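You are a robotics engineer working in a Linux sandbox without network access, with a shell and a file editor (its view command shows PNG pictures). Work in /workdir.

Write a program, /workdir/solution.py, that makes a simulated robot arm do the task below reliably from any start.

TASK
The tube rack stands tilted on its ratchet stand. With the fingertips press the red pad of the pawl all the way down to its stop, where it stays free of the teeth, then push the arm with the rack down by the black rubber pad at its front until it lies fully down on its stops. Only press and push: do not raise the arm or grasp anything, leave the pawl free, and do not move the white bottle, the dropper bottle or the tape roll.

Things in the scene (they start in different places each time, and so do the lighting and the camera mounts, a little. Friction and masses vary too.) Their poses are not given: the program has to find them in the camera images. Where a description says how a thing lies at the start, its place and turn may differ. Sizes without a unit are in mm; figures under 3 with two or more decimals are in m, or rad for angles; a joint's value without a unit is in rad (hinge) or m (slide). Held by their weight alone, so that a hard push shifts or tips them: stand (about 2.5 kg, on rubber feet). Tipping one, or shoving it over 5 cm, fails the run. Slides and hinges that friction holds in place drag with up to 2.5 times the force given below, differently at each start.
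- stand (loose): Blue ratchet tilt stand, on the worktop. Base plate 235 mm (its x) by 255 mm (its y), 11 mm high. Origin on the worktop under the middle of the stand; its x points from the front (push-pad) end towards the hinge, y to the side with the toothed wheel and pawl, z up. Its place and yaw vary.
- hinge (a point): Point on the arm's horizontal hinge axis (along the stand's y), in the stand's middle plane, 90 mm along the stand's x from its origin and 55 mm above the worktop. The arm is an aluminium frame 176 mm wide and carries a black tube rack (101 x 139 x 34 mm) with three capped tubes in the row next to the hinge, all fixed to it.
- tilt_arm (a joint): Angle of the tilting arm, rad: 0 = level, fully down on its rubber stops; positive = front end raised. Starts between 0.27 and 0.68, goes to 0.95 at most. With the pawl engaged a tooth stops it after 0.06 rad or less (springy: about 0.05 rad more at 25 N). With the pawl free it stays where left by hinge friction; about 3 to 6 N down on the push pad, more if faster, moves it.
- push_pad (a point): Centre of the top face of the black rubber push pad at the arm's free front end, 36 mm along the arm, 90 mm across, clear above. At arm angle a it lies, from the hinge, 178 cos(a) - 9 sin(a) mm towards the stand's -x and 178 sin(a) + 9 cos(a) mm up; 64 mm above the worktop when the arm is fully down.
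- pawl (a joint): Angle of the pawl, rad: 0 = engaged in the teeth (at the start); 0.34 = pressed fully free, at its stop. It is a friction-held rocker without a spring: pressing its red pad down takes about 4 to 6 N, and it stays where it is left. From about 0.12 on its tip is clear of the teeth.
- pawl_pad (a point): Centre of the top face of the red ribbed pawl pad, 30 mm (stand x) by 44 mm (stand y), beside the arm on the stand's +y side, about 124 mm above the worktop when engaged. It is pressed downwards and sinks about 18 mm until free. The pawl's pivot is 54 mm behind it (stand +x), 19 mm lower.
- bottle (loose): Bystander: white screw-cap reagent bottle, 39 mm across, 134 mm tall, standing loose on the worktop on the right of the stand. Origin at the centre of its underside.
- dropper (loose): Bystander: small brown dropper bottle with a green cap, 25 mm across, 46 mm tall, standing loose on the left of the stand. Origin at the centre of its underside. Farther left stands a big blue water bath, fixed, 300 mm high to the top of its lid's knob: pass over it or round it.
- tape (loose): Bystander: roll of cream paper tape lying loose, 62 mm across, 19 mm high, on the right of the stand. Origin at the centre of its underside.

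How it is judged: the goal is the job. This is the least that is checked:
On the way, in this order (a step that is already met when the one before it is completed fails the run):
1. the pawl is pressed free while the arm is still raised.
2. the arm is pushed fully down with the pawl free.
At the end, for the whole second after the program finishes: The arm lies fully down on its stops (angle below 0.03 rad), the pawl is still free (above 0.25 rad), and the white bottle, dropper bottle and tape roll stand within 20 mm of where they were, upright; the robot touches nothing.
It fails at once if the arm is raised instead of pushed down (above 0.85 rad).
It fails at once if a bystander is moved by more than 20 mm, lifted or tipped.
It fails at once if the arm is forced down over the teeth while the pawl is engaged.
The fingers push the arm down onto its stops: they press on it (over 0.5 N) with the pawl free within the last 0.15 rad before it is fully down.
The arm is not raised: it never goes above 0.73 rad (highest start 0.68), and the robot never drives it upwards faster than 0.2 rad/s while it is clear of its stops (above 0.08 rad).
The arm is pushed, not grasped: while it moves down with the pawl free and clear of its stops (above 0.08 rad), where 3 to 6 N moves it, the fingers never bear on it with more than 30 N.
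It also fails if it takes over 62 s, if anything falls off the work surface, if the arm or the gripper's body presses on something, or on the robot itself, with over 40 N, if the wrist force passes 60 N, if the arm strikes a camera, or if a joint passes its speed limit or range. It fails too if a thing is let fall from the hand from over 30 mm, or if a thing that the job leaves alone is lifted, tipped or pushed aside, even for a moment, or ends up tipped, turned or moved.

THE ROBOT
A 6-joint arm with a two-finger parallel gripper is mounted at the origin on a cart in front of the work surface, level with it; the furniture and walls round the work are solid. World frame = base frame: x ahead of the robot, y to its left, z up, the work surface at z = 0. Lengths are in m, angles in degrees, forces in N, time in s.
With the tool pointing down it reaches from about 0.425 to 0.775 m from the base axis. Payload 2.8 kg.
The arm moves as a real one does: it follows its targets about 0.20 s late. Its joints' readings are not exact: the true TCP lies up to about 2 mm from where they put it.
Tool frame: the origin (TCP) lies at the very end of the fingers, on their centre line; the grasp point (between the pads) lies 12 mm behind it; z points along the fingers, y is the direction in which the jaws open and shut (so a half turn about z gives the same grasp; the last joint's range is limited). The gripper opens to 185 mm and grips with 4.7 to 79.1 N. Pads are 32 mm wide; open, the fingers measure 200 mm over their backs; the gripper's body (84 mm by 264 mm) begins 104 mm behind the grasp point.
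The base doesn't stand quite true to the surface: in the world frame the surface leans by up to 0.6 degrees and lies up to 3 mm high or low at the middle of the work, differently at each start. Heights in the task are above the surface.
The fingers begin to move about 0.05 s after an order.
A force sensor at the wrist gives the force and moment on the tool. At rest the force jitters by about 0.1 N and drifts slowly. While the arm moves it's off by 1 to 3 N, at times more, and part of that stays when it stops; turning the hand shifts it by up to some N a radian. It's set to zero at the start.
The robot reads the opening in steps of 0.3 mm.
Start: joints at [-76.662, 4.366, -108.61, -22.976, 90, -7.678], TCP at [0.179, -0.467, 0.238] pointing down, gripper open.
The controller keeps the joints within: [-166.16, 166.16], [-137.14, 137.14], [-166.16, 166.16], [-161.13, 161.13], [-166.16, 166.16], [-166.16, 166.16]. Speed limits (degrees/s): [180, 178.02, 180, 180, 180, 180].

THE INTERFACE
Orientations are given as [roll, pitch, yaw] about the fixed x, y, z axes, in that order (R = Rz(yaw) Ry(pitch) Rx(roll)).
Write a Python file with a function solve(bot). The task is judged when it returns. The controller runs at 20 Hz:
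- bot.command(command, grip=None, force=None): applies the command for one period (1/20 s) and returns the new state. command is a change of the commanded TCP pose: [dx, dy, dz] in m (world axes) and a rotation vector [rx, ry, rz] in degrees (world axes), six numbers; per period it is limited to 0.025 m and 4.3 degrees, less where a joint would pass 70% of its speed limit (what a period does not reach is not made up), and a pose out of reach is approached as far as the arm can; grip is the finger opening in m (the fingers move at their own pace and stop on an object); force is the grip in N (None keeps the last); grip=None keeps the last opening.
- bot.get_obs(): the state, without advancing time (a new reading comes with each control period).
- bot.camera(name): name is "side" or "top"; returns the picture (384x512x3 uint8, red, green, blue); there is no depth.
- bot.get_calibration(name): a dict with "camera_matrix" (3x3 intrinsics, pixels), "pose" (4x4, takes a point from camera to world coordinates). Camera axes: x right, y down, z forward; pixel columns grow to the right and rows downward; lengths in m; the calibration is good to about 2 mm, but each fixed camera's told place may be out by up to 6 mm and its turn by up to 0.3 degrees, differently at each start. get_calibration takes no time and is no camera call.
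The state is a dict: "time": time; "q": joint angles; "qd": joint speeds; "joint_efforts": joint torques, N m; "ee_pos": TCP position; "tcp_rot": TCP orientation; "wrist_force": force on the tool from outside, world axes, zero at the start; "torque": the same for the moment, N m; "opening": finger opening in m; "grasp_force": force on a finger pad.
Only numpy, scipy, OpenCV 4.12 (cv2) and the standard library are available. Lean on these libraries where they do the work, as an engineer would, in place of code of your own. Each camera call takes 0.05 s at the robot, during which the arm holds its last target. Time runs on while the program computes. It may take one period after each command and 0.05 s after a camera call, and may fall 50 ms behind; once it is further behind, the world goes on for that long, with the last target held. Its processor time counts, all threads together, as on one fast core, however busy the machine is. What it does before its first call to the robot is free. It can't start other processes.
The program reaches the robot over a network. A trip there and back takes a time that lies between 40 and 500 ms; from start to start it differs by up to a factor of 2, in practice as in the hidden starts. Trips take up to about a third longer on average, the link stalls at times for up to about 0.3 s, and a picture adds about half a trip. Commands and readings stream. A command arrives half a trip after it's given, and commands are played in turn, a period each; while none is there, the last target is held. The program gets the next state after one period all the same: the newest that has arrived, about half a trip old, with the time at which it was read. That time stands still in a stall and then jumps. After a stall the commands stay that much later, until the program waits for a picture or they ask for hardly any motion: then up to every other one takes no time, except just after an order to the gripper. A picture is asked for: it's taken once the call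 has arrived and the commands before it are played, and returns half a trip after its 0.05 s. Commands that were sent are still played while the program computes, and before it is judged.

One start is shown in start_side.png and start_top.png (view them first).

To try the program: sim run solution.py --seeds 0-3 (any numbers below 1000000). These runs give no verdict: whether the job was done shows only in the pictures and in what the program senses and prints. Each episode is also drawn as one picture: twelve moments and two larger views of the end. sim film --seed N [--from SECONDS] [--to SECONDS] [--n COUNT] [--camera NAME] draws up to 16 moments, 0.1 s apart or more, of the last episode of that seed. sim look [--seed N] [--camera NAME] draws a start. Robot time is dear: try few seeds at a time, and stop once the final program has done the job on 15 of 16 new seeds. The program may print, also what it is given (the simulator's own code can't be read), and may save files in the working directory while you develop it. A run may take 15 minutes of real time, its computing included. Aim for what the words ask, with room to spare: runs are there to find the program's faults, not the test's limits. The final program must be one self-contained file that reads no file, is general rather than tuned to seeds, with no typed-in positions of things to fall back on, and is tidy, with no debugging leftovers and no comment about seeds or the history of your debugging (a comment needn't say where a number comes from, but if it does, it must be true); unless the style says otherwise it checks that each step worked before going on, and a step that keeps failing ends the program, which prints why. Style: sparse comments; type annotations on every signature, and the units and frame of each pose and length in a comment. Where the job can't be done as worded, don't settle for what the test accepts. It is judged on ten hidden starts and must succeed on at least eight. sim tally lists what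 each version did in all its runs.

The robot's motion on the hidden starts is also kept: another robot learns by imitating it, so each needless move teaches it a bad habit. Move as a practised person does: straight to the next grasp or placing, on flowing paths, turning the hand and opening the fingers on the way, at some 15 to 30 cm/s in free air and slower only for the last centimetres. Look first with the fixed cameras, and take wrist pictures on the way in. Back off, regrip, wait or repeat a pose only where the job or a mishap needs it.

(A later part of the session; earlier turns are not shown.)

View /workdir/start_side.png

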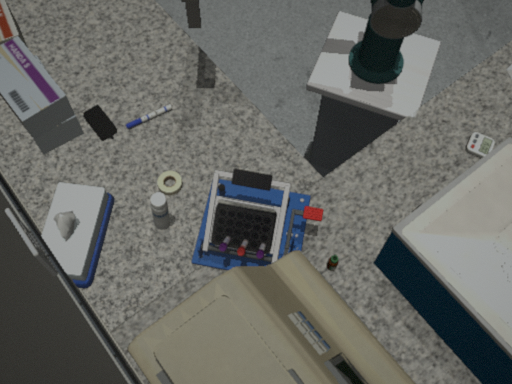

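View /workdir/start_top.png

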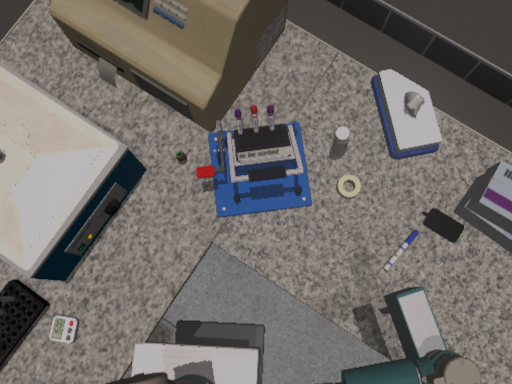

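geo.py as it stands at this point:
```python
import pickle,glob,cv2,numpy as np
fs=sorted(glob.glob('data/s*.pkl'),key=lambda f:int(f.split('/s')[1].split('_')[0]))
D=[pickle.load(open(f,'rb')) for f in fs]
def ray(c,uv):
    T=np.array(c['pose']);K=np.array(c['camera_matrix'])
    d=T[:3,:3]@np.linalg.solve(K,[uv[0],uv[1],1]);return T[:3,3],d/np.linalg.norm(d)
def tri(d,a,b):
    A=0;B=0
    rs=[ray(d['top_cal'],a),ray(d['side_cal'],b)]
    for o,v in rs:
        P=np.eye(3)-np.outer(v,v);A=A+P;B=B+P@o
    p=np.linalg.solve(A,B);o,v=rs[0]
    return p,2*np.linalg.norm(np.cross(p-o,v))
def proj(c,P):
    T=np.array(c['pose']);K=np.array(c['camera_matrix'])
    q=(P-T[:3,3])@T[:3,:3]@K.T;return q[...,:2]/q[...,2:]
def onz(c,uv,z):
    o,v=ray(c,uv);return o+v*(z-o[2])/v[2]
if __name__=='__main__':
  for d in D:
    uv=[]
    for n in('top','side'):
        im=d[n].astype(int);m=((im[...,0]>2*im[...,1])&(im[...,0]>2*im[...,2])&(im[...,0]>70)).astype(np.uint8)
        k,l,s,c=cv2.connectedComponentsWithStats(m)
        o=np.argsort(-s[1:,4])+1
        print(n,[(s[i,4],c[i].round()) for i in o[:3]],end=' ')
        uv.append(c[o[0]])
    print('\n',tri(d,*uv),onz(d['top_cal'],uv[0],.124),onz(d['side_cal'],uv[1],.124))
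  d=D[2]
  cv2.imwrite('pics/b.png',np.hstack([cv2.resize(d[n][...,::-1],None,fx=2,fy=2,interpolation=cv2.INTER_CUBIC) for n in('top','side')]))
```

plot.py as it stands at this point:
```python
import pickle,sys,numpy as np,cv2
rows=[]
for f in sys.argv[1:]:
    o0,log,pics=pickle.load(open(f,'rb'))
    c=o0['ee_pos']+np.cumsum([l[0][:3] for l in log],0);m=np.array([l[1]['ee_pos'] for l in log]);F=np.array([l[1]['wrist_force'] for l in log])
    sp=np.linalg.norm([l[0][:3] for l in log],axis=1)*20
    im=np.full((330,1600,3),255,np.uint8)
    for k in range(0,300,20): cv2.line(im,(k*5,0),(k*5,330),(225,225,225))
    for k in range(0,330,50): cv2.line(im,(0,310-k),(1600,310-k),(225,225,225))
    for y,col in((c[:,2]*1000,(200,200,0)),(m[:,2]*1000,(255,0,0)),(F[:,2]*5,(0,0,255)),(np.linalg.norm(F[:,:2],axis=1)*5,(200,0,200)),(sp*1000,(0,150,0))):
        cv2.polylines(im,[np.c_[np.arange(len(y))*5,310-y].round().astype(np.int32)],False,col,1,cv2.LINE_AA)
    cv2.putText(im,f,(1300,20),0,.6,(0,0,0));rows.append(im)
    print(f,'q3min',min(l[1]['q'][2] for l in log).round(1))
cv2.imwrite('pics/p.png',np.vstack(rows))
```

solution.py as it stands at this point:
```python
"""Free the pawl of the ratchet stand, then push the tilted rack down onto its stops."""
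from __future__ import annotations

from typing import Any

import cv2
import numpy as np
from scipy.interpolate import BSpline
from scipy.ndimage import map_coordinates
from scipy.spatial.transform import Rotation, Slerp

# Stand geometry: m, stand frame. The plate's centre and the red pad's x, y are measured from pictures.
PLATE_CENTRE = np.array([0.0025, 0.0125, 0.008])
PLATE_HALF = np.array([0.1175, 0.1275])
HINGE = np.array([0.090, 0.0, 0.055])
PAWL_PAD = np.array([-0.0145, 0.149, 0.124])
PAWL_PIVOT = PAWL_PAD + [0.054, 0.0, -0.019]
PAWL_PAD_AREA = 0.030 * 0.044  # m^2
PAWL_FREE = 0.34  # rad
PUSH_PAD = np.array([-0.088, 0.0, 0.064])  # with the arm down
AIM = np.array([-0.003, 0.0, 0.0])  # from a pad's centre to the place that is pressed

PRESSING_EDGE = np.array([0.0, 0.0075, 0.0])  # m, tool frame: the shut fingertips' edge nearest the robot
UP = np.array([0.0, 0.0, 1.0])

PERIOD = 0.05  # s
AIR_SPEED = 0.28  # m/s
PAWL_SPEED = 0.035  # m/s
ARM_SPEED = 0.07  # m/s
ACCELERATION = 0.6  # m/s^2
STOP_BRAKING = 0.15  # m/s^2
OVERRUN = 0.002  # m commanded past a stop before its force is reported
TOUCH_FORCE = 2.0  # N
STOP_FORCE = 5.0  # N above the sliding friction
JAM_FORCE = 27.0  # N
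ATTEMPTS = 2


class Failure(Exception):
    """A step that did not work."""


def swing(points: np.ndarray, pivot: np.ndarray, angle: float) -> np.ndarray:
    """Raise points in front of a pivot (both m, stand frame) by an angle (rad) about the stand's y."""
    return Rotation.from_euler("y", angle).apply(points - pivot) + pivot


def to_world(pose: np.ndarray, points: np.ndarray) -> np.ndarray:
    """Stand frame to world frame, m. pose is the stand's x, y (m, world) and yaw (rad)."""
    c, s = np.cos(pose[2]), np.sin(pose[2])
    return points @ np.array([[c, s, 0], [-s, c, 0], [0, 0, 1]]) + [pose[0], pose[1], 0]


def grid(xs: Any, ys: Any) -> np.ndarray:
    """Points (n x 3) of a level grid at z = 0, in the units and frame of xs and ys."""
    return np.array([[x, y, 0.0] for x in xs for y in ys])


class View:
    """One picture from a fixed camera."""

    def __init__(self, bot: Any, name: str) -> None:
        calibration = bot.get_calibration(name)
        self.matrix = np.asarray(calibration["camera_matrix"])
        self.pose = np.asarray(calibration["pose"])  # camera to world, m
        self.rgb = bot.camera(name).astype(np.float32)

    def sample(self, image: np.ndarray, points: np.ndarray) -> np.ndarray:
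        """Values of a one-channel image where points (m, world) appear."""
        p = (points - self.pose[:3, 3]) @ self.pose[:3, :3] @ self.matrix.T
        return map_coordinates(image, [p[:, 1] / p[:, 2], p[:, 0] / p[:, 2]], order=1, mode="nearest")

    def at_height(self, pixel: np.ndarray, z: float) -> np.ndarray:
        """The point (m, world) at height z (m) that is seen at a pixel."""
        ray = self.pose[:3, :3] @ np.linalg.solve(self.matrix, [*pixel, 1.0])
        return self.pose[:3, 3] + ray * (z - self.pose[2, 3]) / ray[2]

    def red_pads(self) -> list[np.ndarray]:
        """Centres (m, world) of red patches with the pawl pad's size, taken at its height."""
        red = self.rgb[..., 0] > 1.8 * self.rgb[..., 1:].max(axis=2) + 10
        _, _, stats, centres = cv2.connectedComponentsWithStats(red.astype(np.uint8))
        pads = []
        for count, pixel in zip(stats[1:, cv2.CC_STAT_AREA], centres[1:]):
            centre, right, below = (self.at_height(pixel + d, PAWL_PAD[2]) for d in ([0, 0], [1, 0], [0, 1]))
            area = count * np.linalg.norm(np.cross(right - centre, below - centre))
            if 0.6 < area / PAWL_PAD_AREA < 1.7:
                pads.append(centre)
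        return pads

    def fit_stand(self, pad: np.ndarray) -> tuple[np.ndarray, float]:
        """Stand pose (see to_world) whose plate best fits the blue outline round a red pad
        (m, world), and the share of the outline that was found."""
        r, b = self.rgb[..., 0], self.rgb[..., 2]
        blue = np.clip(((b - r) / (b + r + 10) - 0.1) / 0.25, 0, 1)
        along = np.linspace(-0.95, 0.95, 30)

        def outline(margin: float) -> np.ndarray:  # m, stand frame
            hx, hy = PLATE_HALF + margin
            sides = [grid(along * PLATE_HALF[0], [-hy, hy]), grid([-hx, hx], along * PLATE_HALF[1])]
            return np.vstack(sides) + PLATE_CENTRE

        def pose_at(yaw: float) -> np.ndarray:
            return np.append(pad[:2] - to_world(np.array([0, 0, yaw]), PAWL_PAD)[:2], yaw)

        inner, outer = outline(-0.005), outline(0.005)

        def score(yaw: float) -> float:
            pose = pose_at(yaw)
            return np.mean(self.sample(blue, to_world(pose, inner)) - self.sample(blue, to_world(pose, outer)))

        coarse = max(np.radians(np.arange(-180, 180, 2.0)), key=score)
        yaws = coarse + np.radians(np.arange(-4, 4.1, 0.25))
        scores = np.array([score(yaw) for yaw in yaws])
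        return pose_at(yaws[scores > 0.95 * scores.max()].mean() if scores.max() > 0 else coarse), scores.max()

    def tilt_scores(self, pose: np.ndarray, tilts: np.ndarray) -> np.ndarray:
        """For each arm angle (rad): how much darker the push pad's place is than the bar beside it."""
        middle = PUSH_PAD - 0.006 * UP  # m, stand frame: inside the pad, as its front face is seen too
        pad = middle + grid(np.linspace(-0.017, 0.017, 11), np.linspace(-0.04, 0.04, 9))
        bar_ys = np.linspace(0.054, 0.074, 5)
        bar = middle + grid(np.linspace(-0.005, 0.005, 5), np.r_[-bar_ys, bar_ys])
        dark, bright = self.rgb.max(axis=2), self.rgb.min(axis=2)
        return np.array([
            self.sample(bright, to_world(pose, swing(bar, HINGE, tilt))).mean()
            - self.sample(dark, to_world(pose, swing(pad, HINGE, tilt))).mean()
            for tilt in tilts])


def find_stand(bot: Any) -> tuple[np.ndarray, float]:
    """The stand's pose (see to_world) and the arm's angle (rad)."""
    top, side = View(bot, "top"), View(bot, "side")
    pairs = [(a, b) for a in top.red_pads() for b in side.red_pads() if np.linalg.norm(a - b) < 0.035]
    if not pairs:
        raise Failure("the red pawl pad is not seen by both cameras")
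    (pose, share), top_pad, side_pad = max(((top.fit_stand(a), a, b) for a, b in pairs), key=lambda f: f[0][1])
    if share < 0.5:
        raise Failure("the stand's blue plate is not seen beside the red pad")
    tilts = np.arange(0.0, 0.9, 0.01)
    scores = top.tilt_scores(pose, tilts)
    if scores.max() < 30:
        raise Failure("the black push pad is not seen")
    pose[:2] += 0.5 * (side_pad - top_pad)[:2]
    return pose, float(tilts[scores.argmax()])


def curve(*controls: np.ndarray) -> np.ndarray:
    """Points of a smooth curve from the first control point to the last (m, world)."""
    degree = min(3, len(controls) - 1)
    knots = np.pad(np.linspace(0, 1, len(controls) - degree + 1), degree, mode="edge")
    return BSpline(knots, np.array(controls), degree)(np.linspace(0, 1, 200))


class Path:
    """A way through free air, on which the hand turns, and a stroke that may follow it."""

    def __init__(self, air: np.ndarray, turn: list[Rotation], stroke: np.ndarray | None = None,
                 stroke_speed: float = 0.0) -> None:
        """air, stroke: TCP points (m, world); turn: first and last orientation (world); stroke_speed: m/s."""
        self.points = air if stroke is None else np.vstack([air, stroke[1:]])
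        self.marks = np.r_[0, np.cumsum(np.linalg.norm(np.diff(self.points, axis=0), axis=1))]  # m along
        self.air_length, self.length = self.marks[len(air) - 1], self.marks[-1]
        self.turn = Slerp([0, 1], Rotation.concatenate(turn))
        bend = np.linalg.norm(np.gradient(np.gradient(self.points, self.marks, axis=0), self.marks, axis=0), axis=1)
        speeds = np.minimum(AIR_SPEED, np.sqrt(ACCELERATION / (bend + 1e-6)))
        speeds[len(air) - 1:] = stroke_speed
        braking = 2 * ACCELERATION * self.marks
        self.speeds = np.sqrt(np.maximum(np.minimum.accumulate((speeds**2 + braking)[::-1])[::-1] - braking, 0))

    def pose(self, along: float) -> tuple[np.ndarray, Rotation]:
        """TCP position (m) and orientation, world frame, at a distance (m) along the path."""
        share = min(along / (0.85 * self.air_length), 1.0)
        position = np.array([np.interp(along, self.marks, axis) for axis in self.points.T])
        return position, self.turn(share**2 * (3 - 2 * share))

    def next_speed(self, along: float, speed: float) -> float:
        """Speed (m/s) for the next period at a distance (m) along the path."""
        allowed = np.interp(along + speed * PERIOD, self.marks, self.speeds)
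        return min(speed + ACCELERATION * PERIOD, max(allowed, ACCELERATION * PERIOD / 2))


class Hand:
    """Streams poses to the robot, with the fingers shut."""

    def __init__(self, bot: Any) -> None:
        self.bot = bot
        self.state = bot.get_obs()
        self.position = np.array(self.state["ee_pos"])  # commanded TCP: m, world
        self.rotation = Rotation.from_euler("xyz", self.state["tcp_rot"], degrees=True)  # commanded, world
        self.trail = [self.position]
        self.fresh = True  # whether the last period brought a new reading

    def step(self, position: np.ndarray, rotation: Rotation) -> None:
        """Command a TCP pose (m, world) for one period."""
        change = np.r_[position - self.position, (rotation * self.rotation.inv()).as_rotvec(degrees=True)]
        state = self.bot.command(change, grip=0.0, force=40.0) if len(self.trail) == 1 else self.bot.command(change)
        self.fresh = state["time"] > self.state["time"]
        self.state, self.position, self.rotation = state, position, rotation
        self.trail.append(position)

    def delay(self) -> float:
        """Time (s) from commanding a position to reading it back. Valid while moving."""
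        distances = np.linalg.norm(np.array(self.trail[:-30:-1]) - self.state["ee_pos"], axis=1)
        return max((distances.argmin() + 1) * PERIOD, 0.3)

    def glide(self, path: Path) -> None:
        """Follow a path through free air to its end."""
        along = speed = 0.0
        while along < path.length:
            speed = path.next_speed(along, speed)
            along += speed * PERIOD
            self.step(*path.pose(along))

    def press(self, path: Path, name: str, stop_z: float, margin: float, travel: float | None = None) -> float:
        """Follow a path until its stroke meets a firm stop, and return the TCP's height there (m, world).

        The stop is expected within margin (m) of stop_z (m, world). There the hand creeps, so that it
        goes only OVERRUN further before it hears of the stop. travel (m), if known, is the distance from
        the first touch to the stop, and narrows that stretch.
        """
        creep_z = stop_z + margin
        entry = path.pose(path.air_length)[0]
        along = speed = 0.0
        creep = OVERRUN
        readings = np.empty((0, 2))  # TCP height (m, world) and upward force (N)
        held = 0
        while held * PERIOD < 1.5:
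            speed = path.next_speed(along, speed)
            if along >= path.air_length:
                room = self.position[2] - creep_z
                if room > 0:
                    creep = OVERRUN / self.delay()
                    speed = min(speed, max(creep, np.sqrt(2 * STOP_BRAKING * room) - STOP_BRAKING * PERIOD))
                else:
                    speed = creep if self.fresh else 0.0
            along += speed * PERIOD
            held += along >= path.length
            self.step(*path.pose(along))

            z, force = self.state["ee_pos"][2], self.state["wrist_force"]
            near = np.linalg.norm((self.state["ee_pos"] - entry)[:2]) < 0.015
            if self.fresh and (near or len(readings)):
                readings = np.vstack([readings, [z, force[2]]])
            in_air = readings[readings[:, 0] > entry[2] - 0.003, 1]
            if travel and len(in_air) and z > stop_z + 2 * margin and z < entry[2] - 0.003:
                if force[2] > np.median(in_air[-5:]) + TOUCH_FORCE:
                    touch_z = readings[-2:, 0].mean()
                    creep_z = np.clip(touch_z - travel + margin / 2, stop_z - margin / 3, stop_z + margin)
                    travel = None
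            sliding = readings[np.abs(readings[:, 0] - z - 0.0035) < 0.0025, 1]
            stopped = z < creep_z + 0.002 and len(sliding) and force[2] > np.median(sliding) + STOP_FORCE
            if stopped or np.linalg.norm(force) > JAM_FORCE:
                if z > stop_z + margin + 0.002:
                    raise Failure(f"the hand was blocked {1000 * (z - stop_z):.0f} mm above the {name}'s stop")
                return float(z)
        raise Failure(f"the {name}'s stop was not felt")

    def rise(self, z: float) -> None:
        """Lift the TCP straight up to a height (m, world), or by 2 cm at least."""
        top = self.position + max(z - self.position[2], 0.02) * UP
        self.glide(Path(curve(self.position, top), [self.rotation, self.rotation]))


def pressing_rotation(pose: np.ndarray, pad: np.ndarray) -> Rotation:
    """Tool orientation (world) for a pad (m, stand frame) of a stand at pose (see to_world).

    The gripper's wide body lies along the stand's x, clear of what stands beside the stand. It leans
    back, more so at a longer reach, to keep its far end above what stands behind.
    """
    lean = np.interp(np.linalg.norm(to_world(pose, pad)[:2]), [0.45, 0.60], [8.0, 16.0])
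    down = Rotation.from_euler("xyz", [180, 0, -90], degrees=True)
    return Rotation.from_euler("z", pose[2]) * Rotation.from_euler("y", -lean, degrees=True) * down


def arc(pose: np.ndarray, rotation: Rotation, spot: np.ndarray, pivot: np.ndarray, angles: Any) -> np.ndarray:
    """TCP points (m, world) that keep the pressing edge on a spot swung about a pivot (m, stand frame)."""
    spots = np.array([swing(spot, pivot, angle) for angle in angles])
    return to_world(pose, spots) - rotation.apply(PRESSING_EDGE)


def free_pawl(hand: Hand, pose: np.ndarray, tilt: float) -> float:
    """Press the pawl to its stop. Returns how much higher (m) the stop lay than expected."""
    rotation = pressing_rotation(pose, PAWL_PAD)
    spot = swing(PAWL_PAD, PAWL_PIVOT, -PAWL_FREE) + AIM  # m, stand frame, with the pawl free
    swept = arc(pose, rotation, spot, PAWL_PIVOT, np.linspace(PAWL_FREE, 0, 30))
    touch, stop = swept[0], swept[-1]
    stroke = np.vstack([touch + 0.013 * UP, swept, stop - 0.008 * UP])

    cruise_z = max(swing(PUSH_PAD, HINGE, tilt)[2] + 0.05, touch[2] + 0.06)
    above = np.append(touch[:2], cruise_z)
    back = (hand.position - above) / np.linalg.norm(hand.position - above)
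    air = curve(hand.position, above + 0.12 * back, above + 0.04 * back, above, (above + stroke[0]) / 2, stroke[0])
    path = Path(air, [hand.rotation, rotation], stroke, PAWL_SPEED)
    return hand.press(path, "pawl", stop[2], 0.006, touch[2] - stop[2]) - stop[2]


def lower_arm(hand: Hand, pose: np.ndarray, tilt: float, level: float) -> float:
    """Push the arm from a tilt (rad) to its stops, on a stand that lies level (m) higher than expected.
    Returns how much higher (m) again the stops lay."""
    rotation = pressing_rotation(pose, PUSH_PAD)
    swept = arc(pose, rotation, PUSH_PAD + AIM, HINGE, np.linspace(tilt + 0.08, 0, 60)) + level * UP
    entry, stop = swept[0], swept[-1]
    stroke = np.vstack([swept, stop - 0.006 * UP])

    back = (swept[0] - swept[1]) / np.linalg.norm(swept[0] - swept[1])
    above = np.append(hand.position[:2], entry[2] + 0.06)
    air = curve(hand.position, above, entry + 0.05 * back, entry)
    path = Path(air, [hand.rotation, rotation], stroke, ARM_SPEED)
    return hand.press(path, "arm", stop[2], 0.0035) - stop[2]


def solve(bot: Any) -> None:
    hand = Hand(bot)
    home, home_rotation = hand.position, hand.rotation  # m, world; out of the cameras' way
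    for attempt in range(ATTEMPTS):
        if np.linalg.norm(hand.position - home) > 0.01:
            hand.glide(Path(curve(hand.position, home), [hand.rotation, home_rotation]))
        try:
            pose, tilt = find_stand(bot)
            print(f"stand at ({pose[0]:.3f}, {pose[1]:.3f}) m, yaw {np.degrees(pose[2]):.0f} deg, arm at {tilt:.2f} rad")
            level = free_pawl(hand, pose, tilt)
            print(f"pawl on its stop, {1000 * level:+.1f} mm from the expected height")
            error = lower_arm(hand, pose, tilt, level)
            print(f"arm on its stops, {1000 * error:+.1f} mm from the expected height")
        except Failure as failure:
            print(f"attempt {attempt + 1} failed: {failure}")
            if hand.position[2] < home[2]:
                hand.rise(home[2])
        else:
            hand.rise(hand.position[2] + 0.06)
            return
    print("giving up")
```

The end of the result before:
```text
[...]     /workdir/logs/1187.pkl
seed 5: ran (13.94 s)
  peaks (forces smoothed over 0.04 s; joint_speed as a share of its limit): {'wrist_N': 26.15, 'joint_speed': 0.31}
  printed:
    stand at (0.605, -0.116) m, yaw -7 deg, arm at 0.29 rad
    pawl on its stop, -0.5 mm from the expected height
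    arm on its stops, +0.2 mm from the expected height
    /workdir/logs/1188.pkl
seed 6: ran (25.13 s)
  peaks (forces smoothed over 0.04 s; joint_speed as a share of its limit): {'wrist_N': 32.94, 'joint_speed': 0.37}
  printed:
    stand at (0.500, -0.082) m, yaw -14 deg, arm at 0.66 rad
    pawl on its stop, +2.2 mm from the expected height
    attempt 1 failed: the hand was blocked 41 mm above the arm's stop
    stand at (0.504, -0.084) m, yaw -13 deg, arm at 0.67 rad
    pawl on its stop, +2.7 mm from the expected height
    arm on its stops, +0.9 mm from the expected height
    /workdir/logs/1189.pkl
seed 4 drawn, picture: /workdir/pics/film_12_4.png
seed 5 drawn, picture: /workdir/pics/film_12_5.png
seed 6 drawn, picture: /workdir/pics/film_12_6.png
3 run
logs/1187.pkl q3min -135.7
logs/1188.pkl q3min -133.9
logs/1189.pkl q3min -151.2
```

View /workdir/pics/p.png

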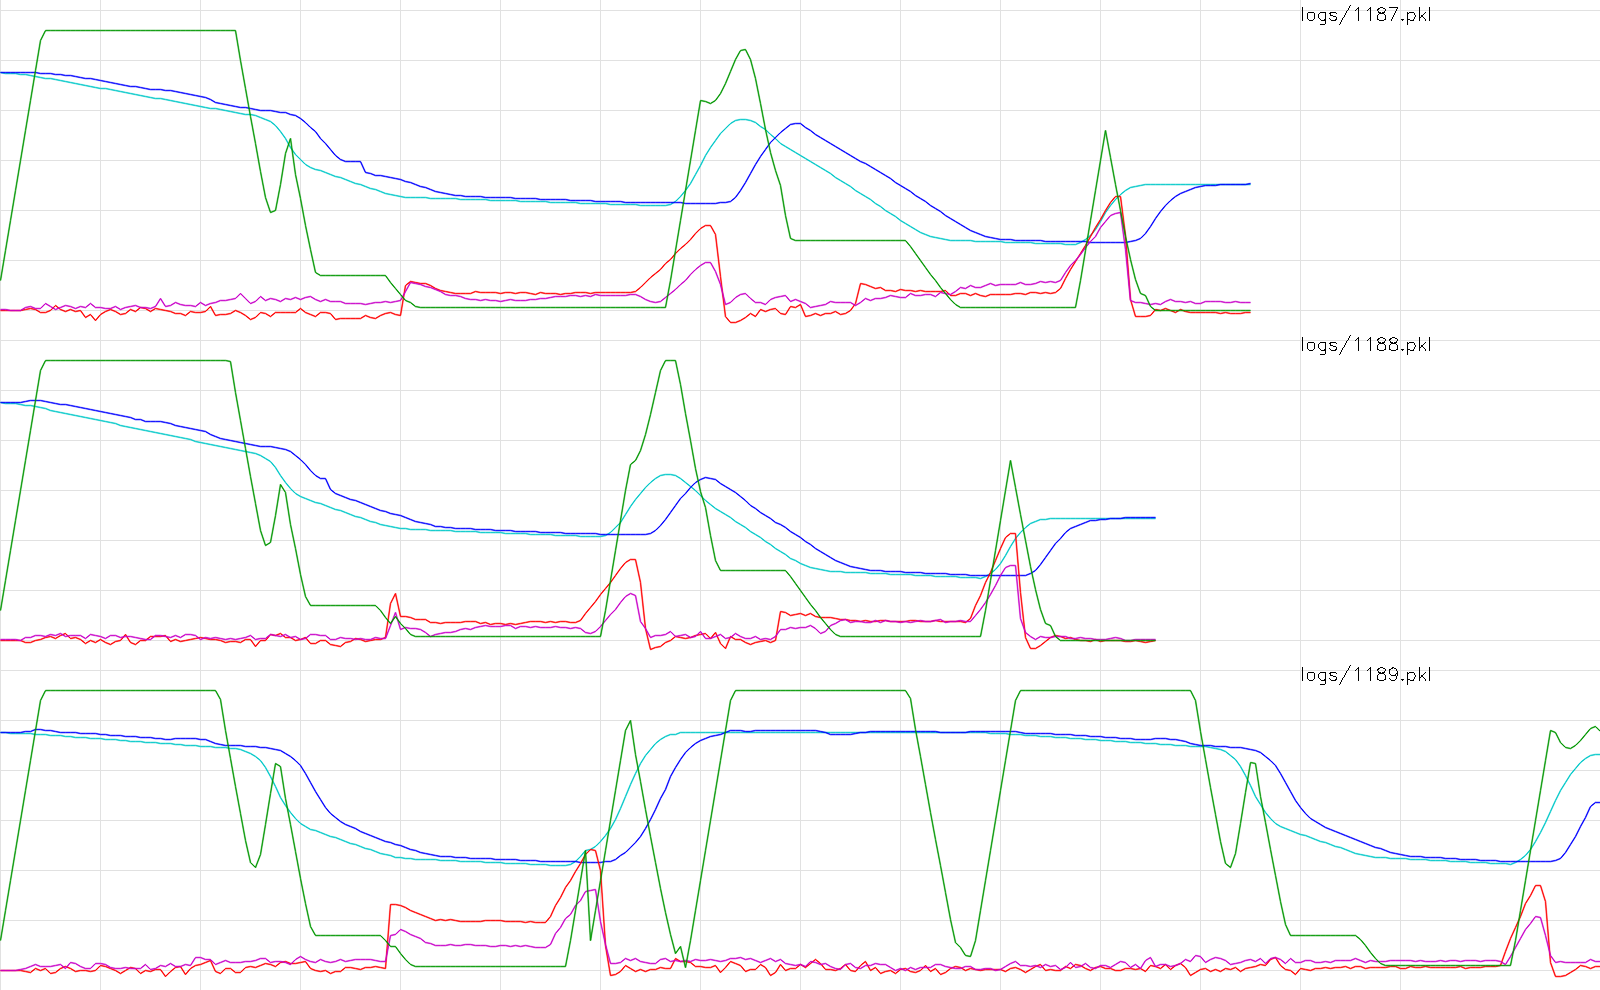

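```bash
cd /workdir; cat > ct.py <<'E'
import pickle,sys,numpy as np
np.set_printoptions(precision=1,suppress=True,linewidth=200)
for f in sys.argv[1:]:
    o0,log,pics=pickle.load(open(f,'rb'))
    c=o0['ee_pos']+np.cumsum([l[0][:3] for l in log],0);m=np.array([l[1]['ee_pos'] for l in log]);F=np.array([l[1]['wrist_force'] for l in log])
    on=F[:,2]>2.6
    print(f)
    for i in np.flatnonzero(on[2:]&~on[1:-1]&~on[:-2])+2:
        j=i+np.argmin(on[i:])
        if j-i>5: print('  touch',i,m[i-1:i+1,2]*1e3,'min',m[i:j,2].min().round(4),'Fmed',np.median(F[i:j],0),'Fmax',np.linalg.norm(F[i:j],axis=1).max().round(1))
E
python3 ct.py logs/*.pkl; sim film --seed 4 --from 4 --to 13 --n 8 --camera top
```

View /workdir/pics/film_12_4.png

```text
logs/1187.pkl
  touch 81 [130.5 129. ] min 0.1073 Fmed [0.  1.7 3.6] Fmax 19.6
  touch 172 [151.6 149.4] min 0.0682 Fmed [0.3 4.9 3.9] Fmax 30.1
logs/1188.pkl
  touch 78 [128.8 127.2] min 0.1061 Fmed [1.4 1.  3.7] Fmax 18.6
  touch 156 [118.4 115.6] min 0.0648 Fmed [-0.2  3.8  4.2] Fmax 26.2
logs/1189.pkl
  touch 78 [129.1 127.8] min 0.1083 Fmed [-5.1 -0.6 10.1] Fmax 29.1
  touch 301 [109.3 109.3] min 0.1089 Fmed [-7.  -1.  13.3] Fmax 20.1
  touch 347 [174.  171.6] min 0.0682 Fmed [0.3 2.6 6.2] Fmax 32.6
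picture: /workdir/pics/part_0_4.png
```

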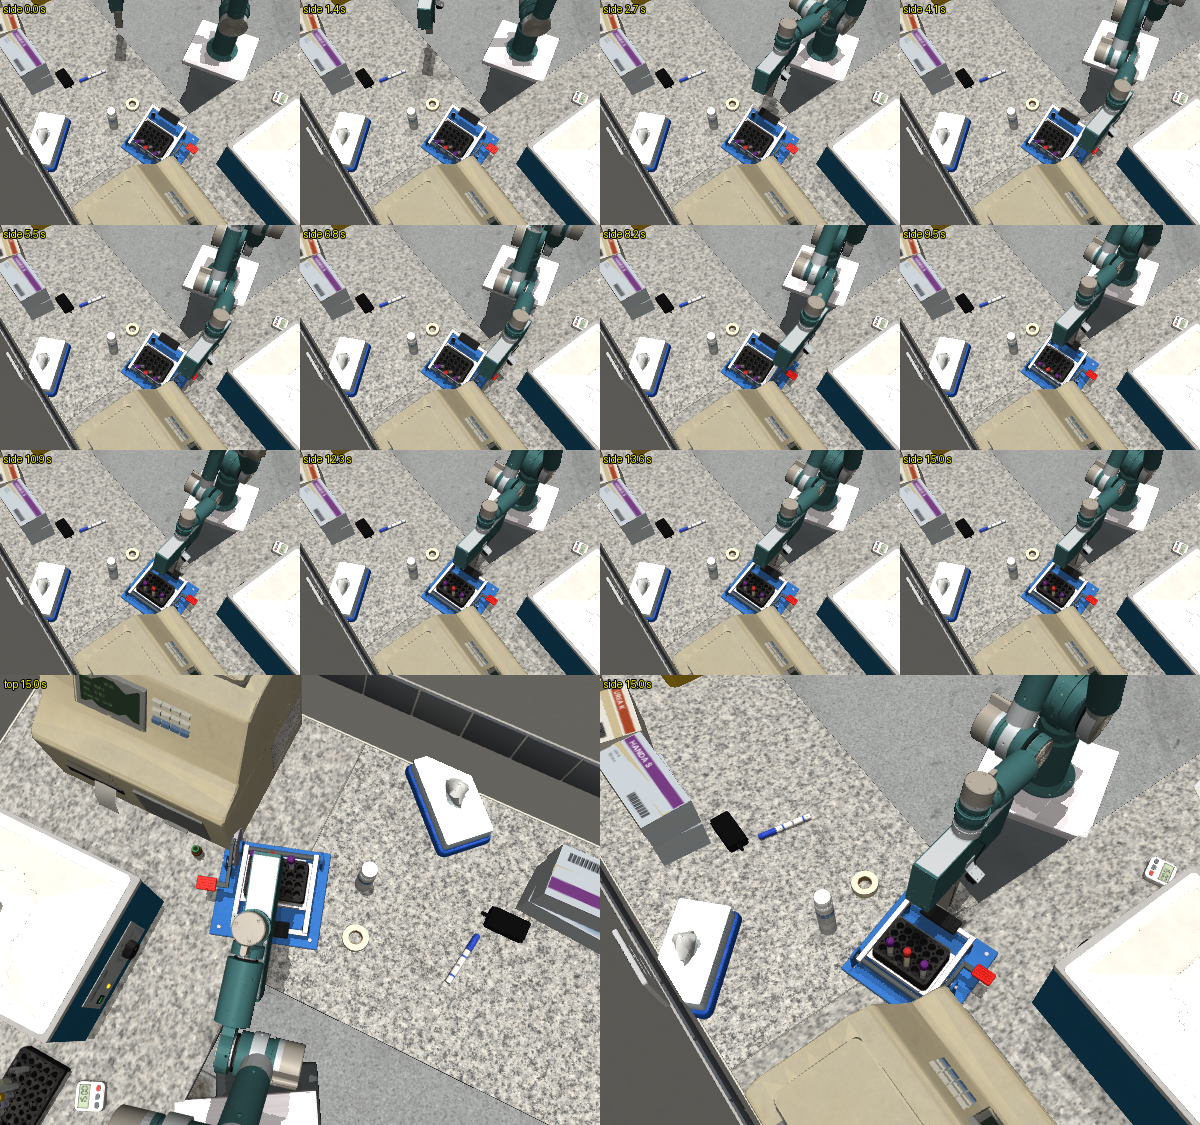

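```bash
cd /workdir; python3 - <<'E'
import pickle,cv2,numpy as np
from geo import *
r=[]
for f in ('1187','1188'):
    o0,log,pics=pickle.load(open('logs/%s.pkl'%f,'rb'))
    p=log[-1][1]['ee_pos'];print(p,log[-1][1]['tcp_rot'])
    t=[]
    for n,im,c in pics[-2:]:
        u=proj(c,p+[-.03,0,.12]).astype(int);print(n,u-[70,70])
        t.append(cv2.resize(im[u[1]-70:u[1]+70,u[0]-70:u[0]+70,::-1],None,fx=5,fy=5,interpolation=cv2.INTER_CUBIC))
    r.append(np.hstack(t))
cv2.imwrite('pics/b.png',np.vstack(r))
E
```

View /workdir/pics/b.png

View /workdir/pics/part_0_4.png

```text
[ 0.51462905 -0.08037871  0.12656735] [-1.68493104e+02 -1.10416375e-01 -1.02844897e+02]
top [160 139]
side [234  82]
[ 0.52222491 -0.10676623  0.12306159] [-1.67837116e+02 -1.07756236e-01 -9.73483619e+01]
top [172 128]
side [202  75]
```

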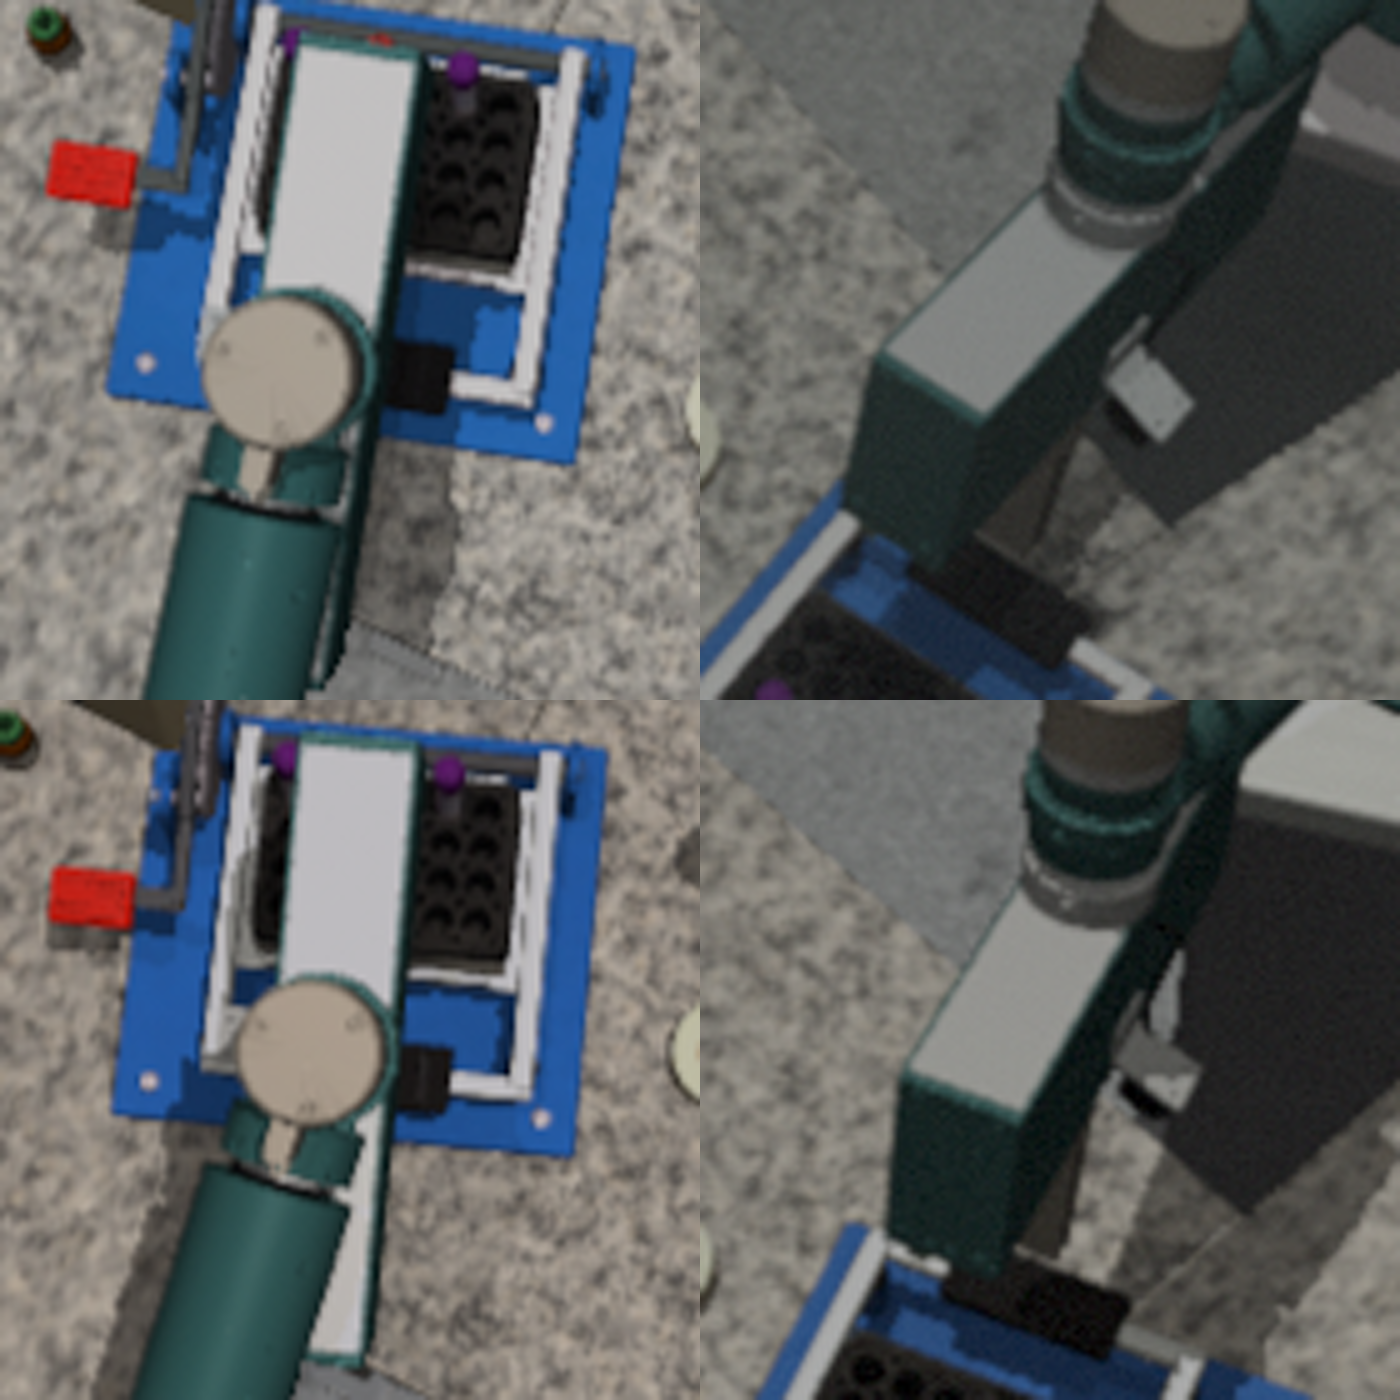

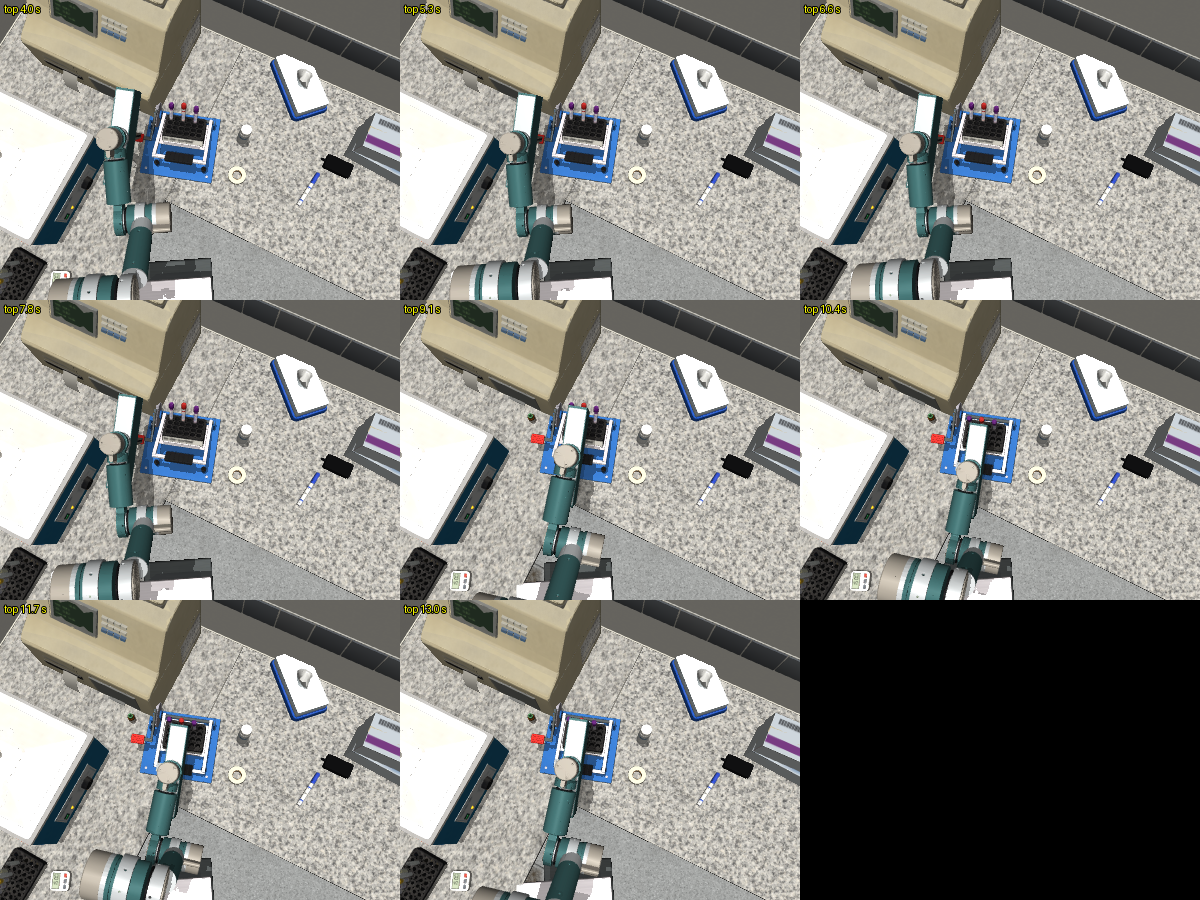

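```bash
cd /workdir; python3 - <<'E'
s=open('solution.py').read()
a=s.index("    def press(");b=s.index("    def rise(")
s=s[:a]+'''    def press(self, path: Path, name: str, stop_z: float, margin: float) -> float:
        """Follow a path until its stroke meets a firm stop, and return the TCP's height there (m, world).

        The stop is expected within margin (m) of stop_z (m, world). There the hand creeps, so that it
        goes only OVERRUN further before the force is reported.
        """
        start, creep_z = self.position, stop_z + margin  # m, world
        along = speed = creep = waited = 0.0
        readings = []  # TCP height (m, world) and upward force (N)
        while waited < 1.5:
            speed = path.next_speed(along, speed)
            if along >= path.air_length:
                room = self.position[2] - creep_z
                if room > 0:
                    creep = OVERRUN / self.delay()
                    speed = min(speed, max(creep, np.sqrt(2 * STOP_BRAKING * room) - STOP_BRAKING * PERIOD))
                else:
                    speed = creep if self.fresh else 0.0
            along += speed * PERIOD
            if along >= path.length:
                waited += PERIOD
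            self.step(*path.pose(along))

            tcp, force = self.state["ee_pos"], self.state["wrist_force"]
            # Readings come late: those near the start still belong to the previous step.
            if not self.fresh or np.linalg.norm((tcp - start)[:2]) < 0.02:
                continue
            readings.append((tcp[2], force[2]))
            sliding = [f for z, f in readings if 0.001 < z - tcp[2] < 0.006]
            in_range = tcp[2] < creep_z + 0.002
            jammed = np.linalg.norm(force) > JAM_FORCE
            if in_range and (jammed or (sliding and force[2] > np.median(sliding) + STOP_FORCE)):
                return float(tcp[2])
            if jammed:
                raise Failure(f"the hand was blocked {1000 * (tcp[2] - stop_z):.0f} mm above the {name}'s stop")
        raise Failure(f"the {name}'s stop was not felt")

'''+s[b:]
s=s.replace("TOUCH_FORCE = 2.0  # N\n","")
a=s.index("    cruise_z =");b=s.index("def lower_arm")
s=s[:a]+'''    above = np.append(touch[:2], max(swing(PUSH_PAD, HINGE, tilt)[2] + 0.07, touch[2] + 0.08))  # m, world
    air = curve(hand.position, above + 0.25 * (hand.position - above), above, stroke[0])
    path = Path(air, [hand.rotation, rotation], stroke, PAWL_SPEED)
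    return hand.press(path, "pawl", stop[2], 0.0055) - stop[2]


'''+s[b:]
s=s.replace('"arm", stop[2], 0.0035)','"arm", stop[2], 0.004)')
s=s.replace("    touch, stop = swept[0], swept[-1]\n","    touch, stop = swept[0], swept[-1]  # TCP: m, world\n").replace("    entry, stop = swept[0], swept[-1]\n","    entry, stop = swept[0], swept[-1]  # TCP: m, world\n")
s=s.replace("entry[2] + 0.06)\n","entry[2] + 0.06)  # m, world\n")
open('solution.py','w').write(s)
E
cat > clr.py <<'E'
from solution import *
import solution as S
class H:
    def __init__(s): s.position=np.array([.179,-.467,.238]);s.rotation=Rotation.from_euler('xyz',[180,0,-69],degrees=True)
    def press(s,path,n,z,m):
        s.path=path;i=np.argmin(abs(path.points[:,2]-z)+(path.marks<path.air_length));s.position=path.points[i];s.rotation=path.turn(1.);return z
for tilt in(.27,.48,.68):
  for pose in([.5,-.07,.42],[.6,-.1,-.27],[.55,-.24,.3],[.62,-.24,-.27]):
    pose=np.array(pose);h=H();r=[]
    frame=np.vstack([HINGE+grid(np.linspace(-.186,0,40),[-.088,.088])+[0,0,.006],PUSH_PAD+grid([-.018,0,.018],np.linspace(-.045,.045,9)),HINGE+grid([-.125],np.linspace(-.07,.07,9))+[0,0,.03]])
    P=to_world(pose,swing(frame,HINGE,tilt))
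    for f in (lambda:free_pawl(h,pose,tilt),lambda:lower_arm(h,pose,tilt,0)):
        f();d=[]
        for a in np.arange(0,h.path.air_length,.003):
            p,R=h.path.pose(a);q=R.inv().apply(P-p)
            e=np.maximum(np.c_[abs(q[:,0])-.016,abs(q[:,1])-.0075+.15*np.minimum(q[:,2],0),q[:,2]],0)
            b=np.maximum(np.c_[abs(q[:,0])-.042,abs(q[:,1])-.132,q[:,2]+.116],0)
            d.append(min(np.linalg.norm(e,axis=1).min(),np.linalg.norm(b,axis=1).min()))
        d=np.array(d)*1e3;r.append((d[:-6].min().round(),d[-1].round()))
    print(tilt,pose,np.array(r).tolist())
E
python3 clr.py; cat solution.py wrap.txt > dev.py; rm logs/*; sim run dev.py --seeds 6-9; python3 plot.py logs/*.pkl; python3 ct.py logs/*.pkl
```

View /workdir/pics/p.png

```text
0.27 [ 0.5  -0.07  0.42] [[72.0, 65.0], [32.0, 16.0]]
0.27 [ 0.6  -0.1  -0.27] [[69.0, 65.0], [32.0, 16.0]]
0.27 [ 0.55 -0.24  0.3 ] [[73.0, 66.0], [32.0, 16.0]]
0.27 [ 0.62 -0.24 -0.27] [[71.0, 65.0], [32.0, 16.0]]
0.48 [ 0.5  -0.07  0.42] [[50.0, 49.0], [32.0, 15.0]]
0.48 [ 0.6  -0.1  -0.27] [[51.0, 49.0], [31.0, 15.0]]
0.48 [ 0.55 -0.24  0.3 ] [[54.0, 49.0], [32.0, 15.0]]
0.48 [ 0.62 -0.24 -0.27] [[51.0, 49.0], [31.0, 15.0]]
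0.68 [ 0.5  -0.07  0.42] [[34.0, 45.0], [33.0, 17.0]]
0.68 [ 0.6  -0.1  -0.27] [[30.0, 45.0], [32.0, 17.0]]
0.68 [ 0.55 -0.24  0.3 ] [[39.0, 45.0], [33.0, 17.0]]
0.68 [ 0.62 -0.24 -0.27] [[31.0, 45.0], [33.0, 17.0]]
seed 6: ran (14.4 s)
  peaks (forces smoothed over 0.04 s; joint_speed as a share of its limit): {'wrist_N': 28.34, 'joint_speed': 0.37}
  printed:
    stand at (0.500, -0.082) m, yaw -14 deg, arm at 0.66 rad
    pawl on its stop, +2.2 mm from the expected height
    arm on its stops, +1.5 mm from the expected height
    /workdir/logs/1333.pkl
seed 7: ran (13.97 s)
  peaks (forces smoothed over 0.04 s; joint_speed as a share of its limit): {'wrist_N': 28.37, 'joint_speed': 0.34}
  printed:
    stand at (0.509, -0.109) m, yaw -7 deg, arm at 0.26 rad
    pawl on its stop, +2.0 mm from the expected height
    arm on its stops, -0.5 mm from the expected height
    /workdir/logs/1332.pkl
seed 8: ran (13.87 s)
  peaks (forces smoothed over 0.04 s; joint_speed as a share of its limit): {'wrist_N': 25.4, 'joint_speed': 0.3}
  printed:
    stand at (0.548, -0.121) m, yaw 13 deg, arm at 0.61 rad
    pawl on its stop, -1.4 mm from the expected height
    arm on its stops, +1.5 mm from the expected height
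    /workdir/logs/1337.pkl
seed 9: ran (14.06 s)
  peaks (forces smoothed over 0.04 s; joint_speed as a share of its limit): {'wrist_N': 25.92, 'joint_speed': 0.28}
  printed:
    stand at (0.538, -0.064) m, yaw 5 deg, arm at 0.33 rad
    pawl on its stop, -1.5 mm from the expected height
    arm on its stops, +1.3 mm from the expected height
    /workdir/logs/1334.pkl
seed 6 drawn, picture: /workdir/pics/film_16_6.png
seed 7 drawn, picture: /workdir/pics/film_16_7.png
seed 8 drawn, picture: /workdir/pics/film_16_8.png
seed 9 drawn, picture: /workdir/pics/film_16_9.png
4 run
logs/1332.pkl q3min -149.3
logs/1333.pkl q3min -152.0
logs/1334.pkl q3min -144.7
logs/1337.pkl q3min -139.8
logs/1332.pkl
  touch 69 [129.6 128.4] min 0.108 Fmed [-1.5  0.6  7.6] Fmax 24.4
  touch 148 [117.8 114.8] min 0.0661 Fmed [0.8 2.3 4. ] Fmax 29.0
logs/1333.pkl
  touch 72 [130.  128.3] min 0.1083 Fmed [-5.2 -0.7 10.1] Fmax 28.3
  touch 152 [169.7 166.9] min 0.0683 Fmed [0.3 1.5 5.3] Fmax 27.1
logs/1334.pkl
  touch 74 [125.1 123.4] min 0.1046 Fmed [-5.6 -1.5  4.8] Fmax 22.0
  touch 156 [121.8 118.3] min 0.0644 Fmed [-1.9  3.   4.7] Fmax 26.6
logs/1337.pkl
  touch 69 [126.6 125.3] min 0.1148 Fmed [-2.2 -1.2  3.3] Fmax 15.2
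  touch 147 [171.  168.9] min 0.065 Fmed [-2.3  4.1  4.9] Fmax 25.8
```

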